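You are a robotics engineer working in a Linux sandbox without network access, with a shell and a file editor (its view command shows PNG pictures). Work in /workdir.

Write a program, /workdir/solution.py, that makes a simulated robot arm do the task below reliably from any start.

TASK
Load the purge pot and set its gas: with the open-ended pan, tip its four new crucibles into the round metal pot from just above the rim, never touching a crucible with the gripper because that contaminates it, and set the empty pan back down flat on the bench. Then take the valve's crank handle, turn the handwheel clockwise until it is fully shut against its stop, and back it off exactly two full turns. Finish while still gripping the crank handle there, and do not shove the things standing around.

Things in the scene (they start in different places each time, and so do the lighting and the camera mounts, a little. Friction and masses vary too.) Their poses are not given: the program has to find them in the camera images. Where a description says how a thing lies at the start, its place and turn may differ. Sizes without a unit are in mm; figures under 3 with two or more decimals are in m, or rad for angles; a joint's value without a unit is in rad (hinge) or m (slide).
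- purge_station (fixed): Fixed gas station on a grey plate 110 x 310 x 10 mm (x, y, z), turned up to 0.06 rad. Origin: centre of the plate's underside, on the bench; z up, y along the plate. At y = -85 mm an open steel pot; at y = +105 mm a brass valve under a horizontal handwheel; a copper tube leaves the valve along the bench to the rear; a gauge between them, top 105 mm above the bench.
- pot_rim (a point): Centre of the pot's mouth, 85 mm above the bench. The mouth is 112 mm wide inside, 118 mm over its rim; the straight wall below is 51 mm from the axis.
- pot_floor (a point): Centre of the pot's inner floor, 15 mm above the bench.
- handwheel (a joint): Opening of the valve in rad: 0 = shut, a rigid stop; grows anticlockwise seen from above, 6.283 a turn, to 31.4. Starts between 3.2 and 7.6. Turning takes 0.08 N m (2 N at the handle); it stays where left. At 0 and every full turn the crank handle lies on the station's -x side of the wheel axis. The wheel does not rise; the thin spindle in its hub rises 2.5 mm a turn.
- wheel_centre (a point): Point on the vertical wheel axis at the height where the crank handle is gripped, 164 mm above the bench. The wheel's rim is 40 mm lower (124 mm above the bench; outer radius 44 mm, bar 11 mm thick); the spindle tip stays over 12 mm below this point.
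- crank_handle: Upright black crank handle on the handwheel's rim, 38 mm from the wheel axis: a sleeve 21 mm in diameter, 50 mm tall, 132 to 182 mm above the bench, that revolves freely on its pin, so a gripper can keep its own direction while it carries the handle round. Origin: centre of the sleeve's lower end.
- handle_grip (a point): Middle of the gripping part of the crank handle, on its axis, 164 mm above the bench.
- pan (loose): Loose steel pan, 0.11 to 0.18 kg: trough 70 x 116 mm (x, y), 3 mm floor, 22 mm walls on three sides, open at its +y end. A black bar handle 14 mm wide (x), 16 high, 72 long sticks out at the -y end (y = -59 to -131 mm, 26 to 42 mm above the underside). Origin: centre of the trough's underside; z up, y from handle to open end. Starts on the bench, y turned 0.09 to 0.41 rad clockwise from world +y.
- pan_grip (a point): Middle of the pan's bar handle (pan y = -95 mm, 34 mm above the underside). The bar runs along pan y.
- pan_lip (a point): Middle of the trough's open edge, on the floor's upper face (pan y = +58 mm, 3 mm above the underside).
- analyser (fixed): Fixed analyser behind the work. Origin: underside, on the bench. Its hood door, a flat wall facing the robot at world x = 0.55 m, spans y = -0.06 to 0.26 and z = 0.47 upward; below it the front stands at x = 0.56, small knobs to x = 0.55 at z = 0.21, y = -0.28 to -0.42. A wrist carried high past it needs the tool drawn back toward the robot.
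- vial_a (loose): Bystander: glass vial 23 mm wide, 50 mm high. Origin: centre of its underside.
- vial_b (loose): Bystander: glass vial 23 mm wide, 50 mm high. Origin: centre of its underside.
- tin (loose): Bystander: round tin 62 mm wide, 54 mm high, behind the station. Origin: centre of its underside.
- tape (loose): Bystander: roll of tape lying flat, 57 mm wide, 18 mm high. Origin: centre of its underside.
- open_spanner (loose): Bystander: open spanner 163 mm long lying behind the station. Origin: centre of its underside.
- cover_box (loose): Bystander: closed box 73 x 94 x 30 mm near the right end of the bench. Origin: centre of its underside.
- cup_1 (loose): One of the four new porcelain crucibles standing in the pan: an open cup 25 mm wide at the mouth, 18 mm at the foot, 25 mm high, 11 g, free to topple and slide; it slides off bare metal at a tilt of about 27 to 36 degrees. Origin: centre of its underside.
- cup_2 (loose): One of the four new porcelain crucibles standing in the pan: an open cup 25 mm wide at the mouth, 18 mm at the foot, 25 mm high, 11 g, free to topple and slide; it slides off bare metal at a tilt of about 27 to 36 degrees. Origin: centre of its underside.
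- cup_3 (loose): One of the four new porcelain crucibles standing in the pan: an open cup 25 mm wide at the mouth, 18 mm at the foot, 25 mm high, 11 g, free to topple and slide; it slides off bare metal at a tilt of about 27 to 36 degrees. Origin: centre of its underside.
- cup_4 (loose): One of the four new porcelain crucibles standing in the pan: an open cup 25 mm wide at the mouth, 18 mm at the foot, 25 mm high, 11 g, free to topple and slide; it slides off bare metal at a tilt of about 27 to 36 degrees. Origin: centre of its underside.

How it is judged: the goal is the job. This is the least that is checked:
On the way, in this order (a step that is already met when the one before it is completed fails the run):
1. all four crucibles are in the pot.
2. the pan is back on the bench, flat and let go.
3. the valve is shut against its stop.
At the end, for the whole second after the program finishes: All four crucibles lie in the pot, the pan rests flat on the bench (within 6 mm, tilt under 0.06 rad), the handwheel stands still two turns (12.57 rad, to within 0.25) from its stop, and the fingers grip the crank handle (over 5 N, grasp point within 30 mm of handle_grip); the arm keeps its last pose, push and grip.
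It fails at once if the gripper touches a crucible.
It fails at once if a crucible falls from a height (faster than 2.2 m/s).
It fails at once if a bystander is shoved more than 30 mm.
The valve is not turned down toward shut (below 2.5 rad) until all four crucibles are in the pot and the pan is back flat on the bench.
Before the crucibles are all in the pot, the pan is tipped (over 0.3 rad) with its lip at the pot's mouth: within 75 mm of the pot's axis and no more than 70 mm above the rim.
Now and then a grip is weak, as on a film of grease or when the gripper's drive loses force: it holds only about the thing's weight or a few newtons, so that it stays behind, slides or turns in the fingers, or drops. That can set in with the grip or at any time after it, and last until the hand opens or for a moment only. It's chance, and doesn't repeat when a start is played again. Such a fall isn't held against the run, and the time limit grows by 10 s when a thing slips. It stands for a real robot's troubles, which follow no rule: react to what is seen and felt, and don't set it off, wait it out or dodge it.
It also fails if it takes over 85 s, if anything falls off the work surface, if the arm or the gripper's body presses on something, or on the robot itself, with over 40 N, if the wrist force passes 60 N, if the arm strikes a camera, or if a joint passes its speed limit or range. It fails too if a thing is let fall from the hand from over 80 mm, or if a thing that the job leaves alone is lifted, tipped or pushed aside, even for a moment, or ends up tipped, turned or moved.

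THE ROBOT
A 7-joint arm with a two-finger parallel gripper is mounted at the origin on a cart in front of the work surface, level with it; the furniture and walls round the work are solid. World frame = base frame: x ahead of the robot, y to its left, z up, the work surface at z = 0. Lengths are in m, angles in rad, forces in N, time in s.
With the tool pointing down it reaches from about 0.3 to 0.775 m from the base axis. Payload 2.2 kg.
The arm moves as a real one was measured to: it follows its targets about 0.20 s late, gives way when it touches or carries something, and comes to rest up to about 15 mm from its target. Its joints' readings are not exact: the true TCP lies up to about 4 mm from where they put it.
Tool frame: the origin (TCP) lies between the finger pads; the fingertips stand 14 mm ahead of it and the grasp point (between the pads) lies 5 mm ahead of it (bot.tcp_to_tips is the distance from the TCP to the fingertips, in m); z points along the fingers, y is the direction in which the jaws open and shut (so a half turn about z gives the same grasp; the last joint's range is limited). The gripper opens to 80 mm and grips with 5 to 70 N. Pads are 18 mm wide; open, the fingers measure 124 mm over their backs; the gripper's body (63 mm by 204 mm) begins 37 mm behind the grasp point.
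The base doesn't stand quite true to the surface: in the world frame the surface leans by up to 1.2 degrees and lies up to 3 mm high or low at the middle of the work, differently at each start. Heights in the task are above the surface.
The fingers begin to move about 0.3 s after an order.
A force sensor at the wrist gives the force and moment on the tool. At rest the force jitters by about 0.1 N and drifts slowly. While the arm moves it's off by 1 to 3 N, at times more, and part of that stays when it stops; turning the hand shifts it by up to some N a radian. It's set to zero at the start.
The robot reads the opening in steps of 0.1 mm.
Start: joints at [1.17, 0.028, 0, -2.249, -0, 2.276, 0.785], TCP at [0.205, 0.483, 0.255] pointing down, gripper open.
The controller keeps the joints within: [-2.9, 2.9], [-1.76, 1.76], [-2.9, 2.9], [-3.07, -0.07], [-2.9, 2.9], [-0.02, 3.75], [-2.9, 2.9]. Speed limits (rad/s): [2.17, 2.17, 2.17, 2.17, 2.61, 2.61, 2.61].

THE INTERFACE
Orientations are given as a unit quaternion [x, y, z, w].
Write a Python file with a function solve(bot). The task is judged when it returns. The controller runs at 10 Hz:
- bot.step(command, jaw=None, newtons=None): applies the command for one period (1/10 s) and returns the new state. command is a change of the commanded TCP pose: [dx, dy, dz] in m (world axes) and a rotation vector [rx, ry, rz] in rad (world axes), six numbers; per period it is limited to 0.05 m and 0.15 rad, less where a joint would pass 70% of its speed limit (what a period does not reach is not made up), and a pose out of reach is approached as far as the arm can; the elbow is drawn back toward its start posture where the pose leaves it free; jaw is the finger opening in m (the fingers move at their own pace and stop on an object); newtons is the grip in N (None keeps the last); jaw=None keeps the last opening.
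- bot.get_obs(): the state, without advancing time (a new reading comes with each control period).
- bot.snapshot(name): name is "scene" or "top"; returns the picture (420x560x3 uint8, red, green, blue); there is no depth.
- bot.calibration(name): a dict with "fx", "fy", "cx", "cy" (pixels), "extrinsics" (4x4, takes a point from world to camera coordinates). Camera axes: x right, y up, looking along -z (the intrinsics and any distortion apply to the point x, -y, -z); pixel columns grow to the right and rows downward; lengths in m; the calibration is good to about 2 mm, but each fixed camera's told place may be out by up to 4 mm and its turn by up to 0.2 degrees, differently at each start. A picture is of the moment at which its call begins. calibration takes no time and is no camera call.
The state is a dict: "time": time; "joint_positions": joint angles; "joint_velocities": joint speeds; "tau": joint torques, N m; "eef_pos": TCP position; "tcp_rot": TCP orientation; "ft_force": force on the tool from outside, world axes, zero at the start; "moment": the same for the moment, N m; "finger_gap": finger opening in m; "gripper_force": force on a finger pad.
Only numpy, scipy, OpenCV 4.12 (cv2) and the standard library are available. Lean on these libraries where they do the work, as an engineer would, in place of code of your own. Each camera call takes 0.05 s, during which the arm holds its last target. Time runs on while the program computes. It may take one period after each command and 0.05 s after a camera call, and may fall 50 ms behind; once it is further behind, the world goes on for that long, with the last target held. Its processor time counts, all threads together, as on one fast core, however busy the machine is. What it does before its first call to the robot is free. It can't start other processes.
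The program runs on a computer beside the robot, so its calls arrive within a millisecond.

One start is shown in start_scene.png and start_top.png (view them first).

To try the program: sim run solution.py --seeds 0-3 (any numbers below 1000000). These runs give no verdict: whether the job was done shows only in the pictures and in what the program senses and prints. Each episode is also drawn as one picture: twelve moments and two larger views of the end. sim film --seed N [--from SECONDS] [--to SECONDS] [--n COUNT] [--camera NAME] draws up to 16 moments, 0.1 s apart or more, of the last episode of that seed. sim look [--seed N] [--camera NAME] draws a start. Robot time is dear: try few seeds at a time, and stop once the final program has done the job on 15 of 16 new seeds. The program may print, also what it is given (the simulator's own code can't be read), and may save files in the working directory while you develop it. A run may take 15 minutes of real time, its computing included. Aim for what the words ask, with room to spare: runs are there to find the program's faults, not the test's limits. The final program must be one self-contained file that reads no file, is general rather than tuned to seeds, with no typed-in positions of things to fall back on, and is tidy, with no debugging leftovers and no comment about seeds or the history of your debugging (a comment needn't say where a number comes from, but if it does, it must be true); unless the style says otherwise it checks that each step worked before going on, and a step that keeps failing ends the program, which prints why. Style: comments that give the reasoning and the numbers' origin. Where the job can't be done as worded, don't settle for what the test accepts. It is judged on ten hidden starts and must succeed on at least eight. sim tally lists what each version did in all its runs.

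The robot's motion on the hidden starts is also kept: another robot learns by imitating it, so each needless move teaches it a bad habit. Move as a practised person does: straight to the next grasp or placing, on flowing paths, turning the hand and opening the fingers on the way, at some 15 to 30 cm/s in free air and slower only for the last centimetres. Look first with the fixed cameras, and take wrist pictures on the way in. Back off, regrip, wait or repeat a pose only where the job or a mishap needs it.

View /workdir/start_scene.png

View /workdir/start_top.png

```bash
cd /workdir; ls -la; sim --help; nproc; python3 -c "import cv2,scipy,numpy;print(cv2.__version__,scipy.__version__,numpy.__version__)"; pip list 2>/dev/null
```

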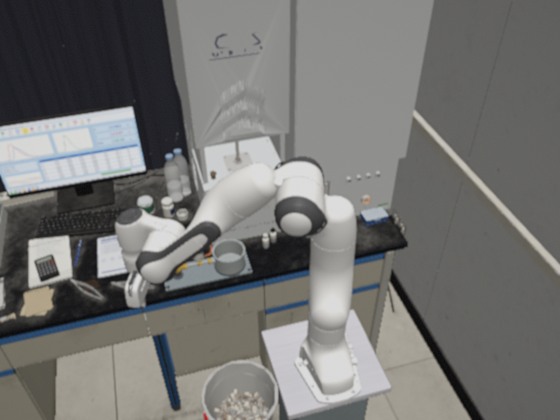

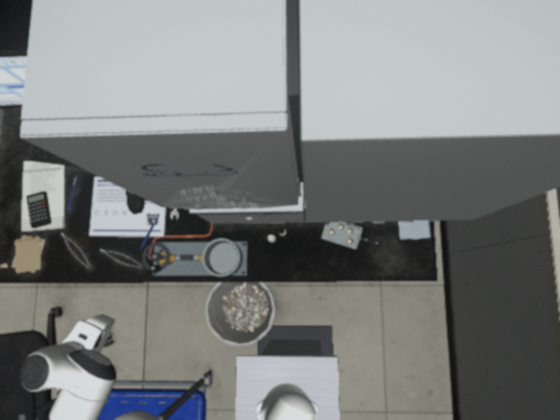

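```text
total 568
drwxr-xr-x  3 agent agent   4096 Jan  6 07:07 .
drwxr-xr-x 23 root  root    4096 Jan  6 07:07 ..
drwxr-xr-x  2 agent agent   4096 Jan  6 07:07 pics
-rw-r--r--  1 agent agent 286966 Jan  1  1970 start_scene.png
-rw-r--r--  1 agent agent 275903 Jan  1  1970 start_top.png
usage: sim [-h] {run,look,film,tally} ...

positional arguments:
  {run,look,film,tally}

options:
  -h, --help            show this help message and exit
4
4.12.0 1.16.1 2.3.5
```

```bash
cd /workdir; sim run --help; sim look --help; sim film --help; cat > probe.py <<'E'
import numpy as np, cv2, pickle, os, time
def solve(bot):
    np.set_printoptions(precision=4,suppress=True)
    o=bot.get_obs(); print(o); print([a for a in dir(bot) if not a.startswith('_')], bot.tcp_to_tips)
    d={}
    for n in ('scene','top'):
        c=bot.calibration(n); print(n,c); print(np.linalg.inv(np.array(c['extrinsics'])))
        d[n]=(bot.snapshot(n),c)
    os.makedirs('data',exist_ok=True)
    k=len(os.listdir('data'))
    pickle.dump(d,open(f'data/s{k}.pkl','wb'))
E
sim run probe.py --seeds 0; ls . pics data
```

```bash
cd /workdir; python3 -c "
import cv2
a=cv2.imread('start_top.png');print(a.shape)
cv2.imwrite('/tmp/a.png',cv2.resize(a[190:300,120:440],None,fx=5,fy=5,interpolation=cv2.INTER_CUBIC))
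a=cv2.imread('start_scene.png')
cv2.imwrite('/tmp/b.png',cv2.resize(a[170:320,120:420],None,fx=5,fy=5,interpolation=cv2.INTER_CUBIC))"
```

View /tmp/a.png

View /tmp/b.png

```text
usage: sim run [-h] [--seeds SEEDS] [--film] program

positional arguments:
  program

options:
  -h, --help     show this help message and exit
  --seeds SEEDS
  --film
usage: sim look [-h] [--seed SEED] [--camera CAMERA]

options:
  -h, --help       show this help message and exit
  --seed SEED
  --camera CAMERA
usage: sim film [-h] [--seed SEED] [--from START] [--to STOP] [--n N]
                [--camera CAMERA]

options:
  -h, --help       show this help message and exit
  --seed SEED
  --from START
  --to STOP
  --n N
  --camera CAMERA
seed 0: ran (1.4 s)
  peaks (forces smoothed over 0.04 s; joint_speed as a share of its limit): {'wrist_N': 0.03, 'joint_speed': 0.0}
  printed:
    {'time': 0.0, 'joint_positions': array([ 1.1699,  0.027 , -0.0002, -2.2485, -0.    ,  2.2764,  0.7854]), 'joint_velocities': array([-0.0009, -0.0001, -0.0007,  0.0002,  0.0003,  0.0017,  0.0001]), 'tau': array([ -0.1271, -29.1098,  -0.0638,  20.7083,   0.4718,   2.2316,
             0.0191]), 'eef_pos': array([0.205 , 0.4835, 0.2552]), 'tcp_rot': array([ 0.8338,  0.5521,  0.0004, -0.0002]), 'ft_force': array([0., 0., 0.]), 'moment': array([-0.002 , -0.0013, -0.003 ]), 'gripper_force': 0.0, 'finger_gap': 0.080456}
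    ['IKError', 'calibration', 'get_obs', 'snapshot', 'step', 'tcp_to_tips'] 0.0136
    scene {'fx': 536.7814223179935, 'fy': 536.7814223179935, 'cx': 267.4447215288167, 'cy': 203.83106877434574, 'extrinsics': array([[-0.2806, -0.9593, -0.0332,  0.1677],
           [ 0.6214, -0.2079,  0.7554, -0.4621],
           [-0.7315,  0.1914,  0.6544, -1.6479],
           [ 0.    ,  0.    ,  0.    ,  1.    ]])}
    [[-0.2806  0.6214 -0.7315 -0.8712]
     [-0.9593 -0.2079  0.1914  0.3801]
     [-0.0332  0.7554  0.6544  1.4331]
     [ 0.      0.      0.      1.    ]]
    top {'fx': 436.75811157439284, 'fy': 436.75811157439284, 'cx': 281.0818369981813, 'cy': 205.88884359564815, 'extrinsics': array([[ 0.4085, -0.9127, -0.0094, -0.2344],
           [ 0.8942,  0.3981,  0.205 , -0.6025],
           [-0.1834, -0.0921,  0.9787, -1.3139],
           [ 0.    ,  0.    ,  0.    ,  1.    ]])}
    [[ 0.4085  0.8942 -0.1834  0.3935]
     [-0.9127  0.3981 -0.0921 -0.0952]
     [-0.0094  0.205   0.9787  1.4072]
     [ 0.      0.      0.      1.    ]]
1 run
.:
data
pics
probe.py
start_scene.png
start_top.png

data:
s0.pkl

pics:
```

```text
(420, 560, 3)
```

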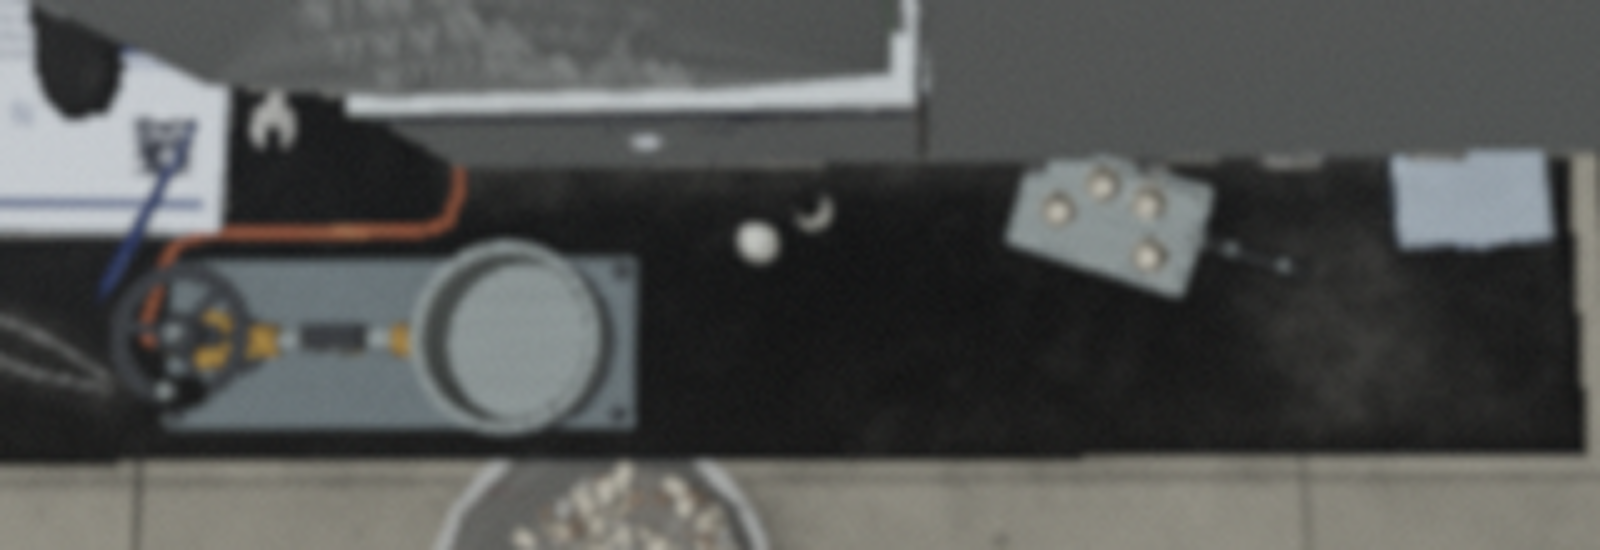

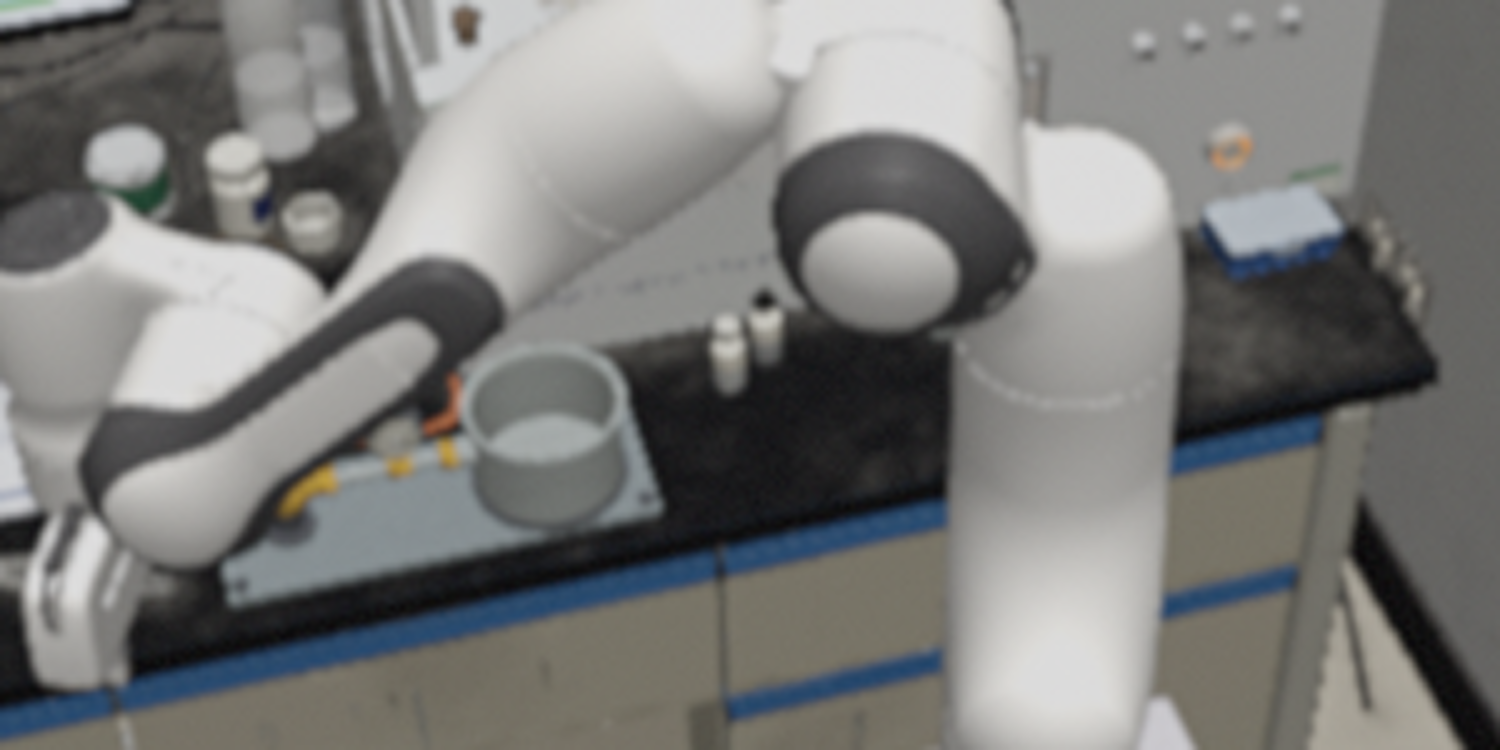

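```bash
cd /workdir; cat > probe.py <<'E'
import numpy as np, cv2, pickle, os, time
def solve(bot):
    np.set_printoptions(precision=3,suppress=True)
    d={}
    for n in ('scene','top'):
        c=bot.calibration(n); T=np.linalg.inv(np.array(c['extrinsics'])); print(n,list(c),round(c['fx']),T[:3,3],T[:3,2],T[:3,0])
        d[n]=(bot.snapshot(n),c)
    k=len(os.listdir('data'))
    pickle.dump(d,open(f'data/s{k}.pkl','wb'))
E
for s in 1 2 3 4 5 6 7 8 9 10 11; do sim run probe.py --seeds $s | grep -E "top|scene"; done; ls pics
python3 -c "
import pickle,cv2,numpy as np
for n in ('top','scene'):
  ims=[pickle.load(open(f'data/s{k}.pkl','rb'))[n][0][...,::-1] for k in range(12)]
  cv2.imwrite(f'/tmp/{n}.png',np.vstack([np.hstack(ims[i*3:i*3+3]) for i in range(4)]))
"
```

View /tmp/top.png

View /tmp/scene.png

```text
    scene ['fx', 'fy', 'cx', 'cy', 'extrinsics'] 537 [-0.833  0.415  1.454] [-0.727  0.19   0.66 ] [-0.252 -0.968  0.001]
    top ['fx', 'fy', 'cx', 'cy', 'extrinsics'] 437 [ 0.419 -0.089  1.406] [-0.143 -0.074  0.987] [-0.021 -0.997 -0.078]
    scene ['fx', 'fy', 'cx', 'cy', 'extrinsics'] 537 [-0.881  0.374  1.436] [-0.736  0.185  0.651] [-0.254 -0.967 -0.013]
    top ['fx', 'fy', 'cx', 'cy', 'extrinsics'] 437 [ 0.375 -0.117  1.426] [-0.181 -0.097  0.979] [-0.028 -0.994 -0.104]
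    scene ['fx', 'fy', 'cx', 'cy', 'extrinsics'] 537 [-0.895  0.397  1.41 ] [-0.749  0.186  0.636] [-0.233 -0.972  0.009]
    top ['fx', 'fy', 'cx', 'cy', 'extrinsics'] 437 [ 0.367 -0.106  1.417] [-0.186 -0.092  0.978] [-0.011 -0.995 -0.096]
    scene ['fx', 'fy', 'cx', 'cy', 'extrinsics'] 537 [-0.844  0.423  1.469] [-0.72   0.203  0.664] [-0.26  -0.966  0.013]
    top ['fx', 'fy', 'cx', 'cy', 'extrinsics'] 437 [ 0.413 -0.086  1.406] [-0.175 -0.071  0.982] [ 0.339 -0.941 -0.008]
    scene ['fx', 'fy', 'cx', 'cy', 'extrinsics'] 537 [-0.867  0.398  1.436] [-0.745  0.185  0.641] [-0.262 -0.965 -0.026]
    top ['fx', 'fy', 'cx', 'cy', 'extrinsics'] 437 [ 0.37  -0.116  1.428] [-0.192 -0.095  0.977] [ 0.362 -0.932 -0.02 ]
    scene ['fx', 'fy', 'cx', 'cy', 'extrinsics'] 537 [-0.834  0.418  1.477] [-0.726  0.194  0.66 ] [-0.273 -0.962 -0.017]
    top ['fx', 'fy', 'cx', 'cy', 'extrinsics'] 437 [ 0.399 -0.115  1.432] [-0.16  -0.09   0.983] [ 0.023 -0.996 -0.087]
    scene ['fx', 'fy', 'cx', 'cy', 'extrinsics'] 537 [-0.898  0.378  1.419] [-0.753  0.19   0.63 ] [-0.267 -0.963 -0.029]
    top ['fx', 'fy', 'cx', 'cy', 'extrinsics'] 437 [ 0.383 -0.102  1.395] [-0.173 -0.071  0.982] [-0.014 -0.997 -0.075]
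    scene ['fx', 'fy', 'cx', 'cy', 'extrinsics'] 537 [-0.878  0.414  1.458] [-0.739  0.2    0.643] [-0.246 -0.969  0.018]
    top ['fx', 'fy', 'cx', 'cy', 'extrinsics'] 437 [ 0.38  -0.081  1.422] [-0.187 -0.065  0.98 ] [ 0.3   -0.954 -0.006]
    scene ['fx', 'fy', 'cx', 'cy', 'extrinsics'] 537 [-0.854  0.437  1.443] [-0.728  0.219  0.65 ] [-0.283 -0.959  0.006]
    top ['fx', 'fy', 'cx', 'cy', 'extrinsics'] 437 [ 0.384 -0.087  1.431] [-0.18  -0.088  0.98 ] [ 0.458 -0.889  0.004]
    scene ['fx', 'fy', 'cx', 'cy', 'extrinsics'] 537 [-0.865  0.404  1.45 ] [-0.733  0.193  0.652] [-0.24  -0.971  0.017]
    top ['fx', 'fy', 'cx', 'cy', 'extrinsics'] 437 [ 0.403 -0.105  1.436] [-0.163 -0.075  0.984] [-0.03  -0.996 -0.081]
    scene ['fx', 'fy', 'cx', 'cy', 'extrinsics'] 537 [-0.895  0.429  1.431] [-0.739  0.195  0.645] [-0.238 -0.971  0.022]
    top ['fx', 'fy', 'cx', 'cy', 'extrinsics'] 437 [ 0.362 -0.084  1.396] [-0.208 -0.077  0.975] [ 0.389 -0.921  0.011]
```

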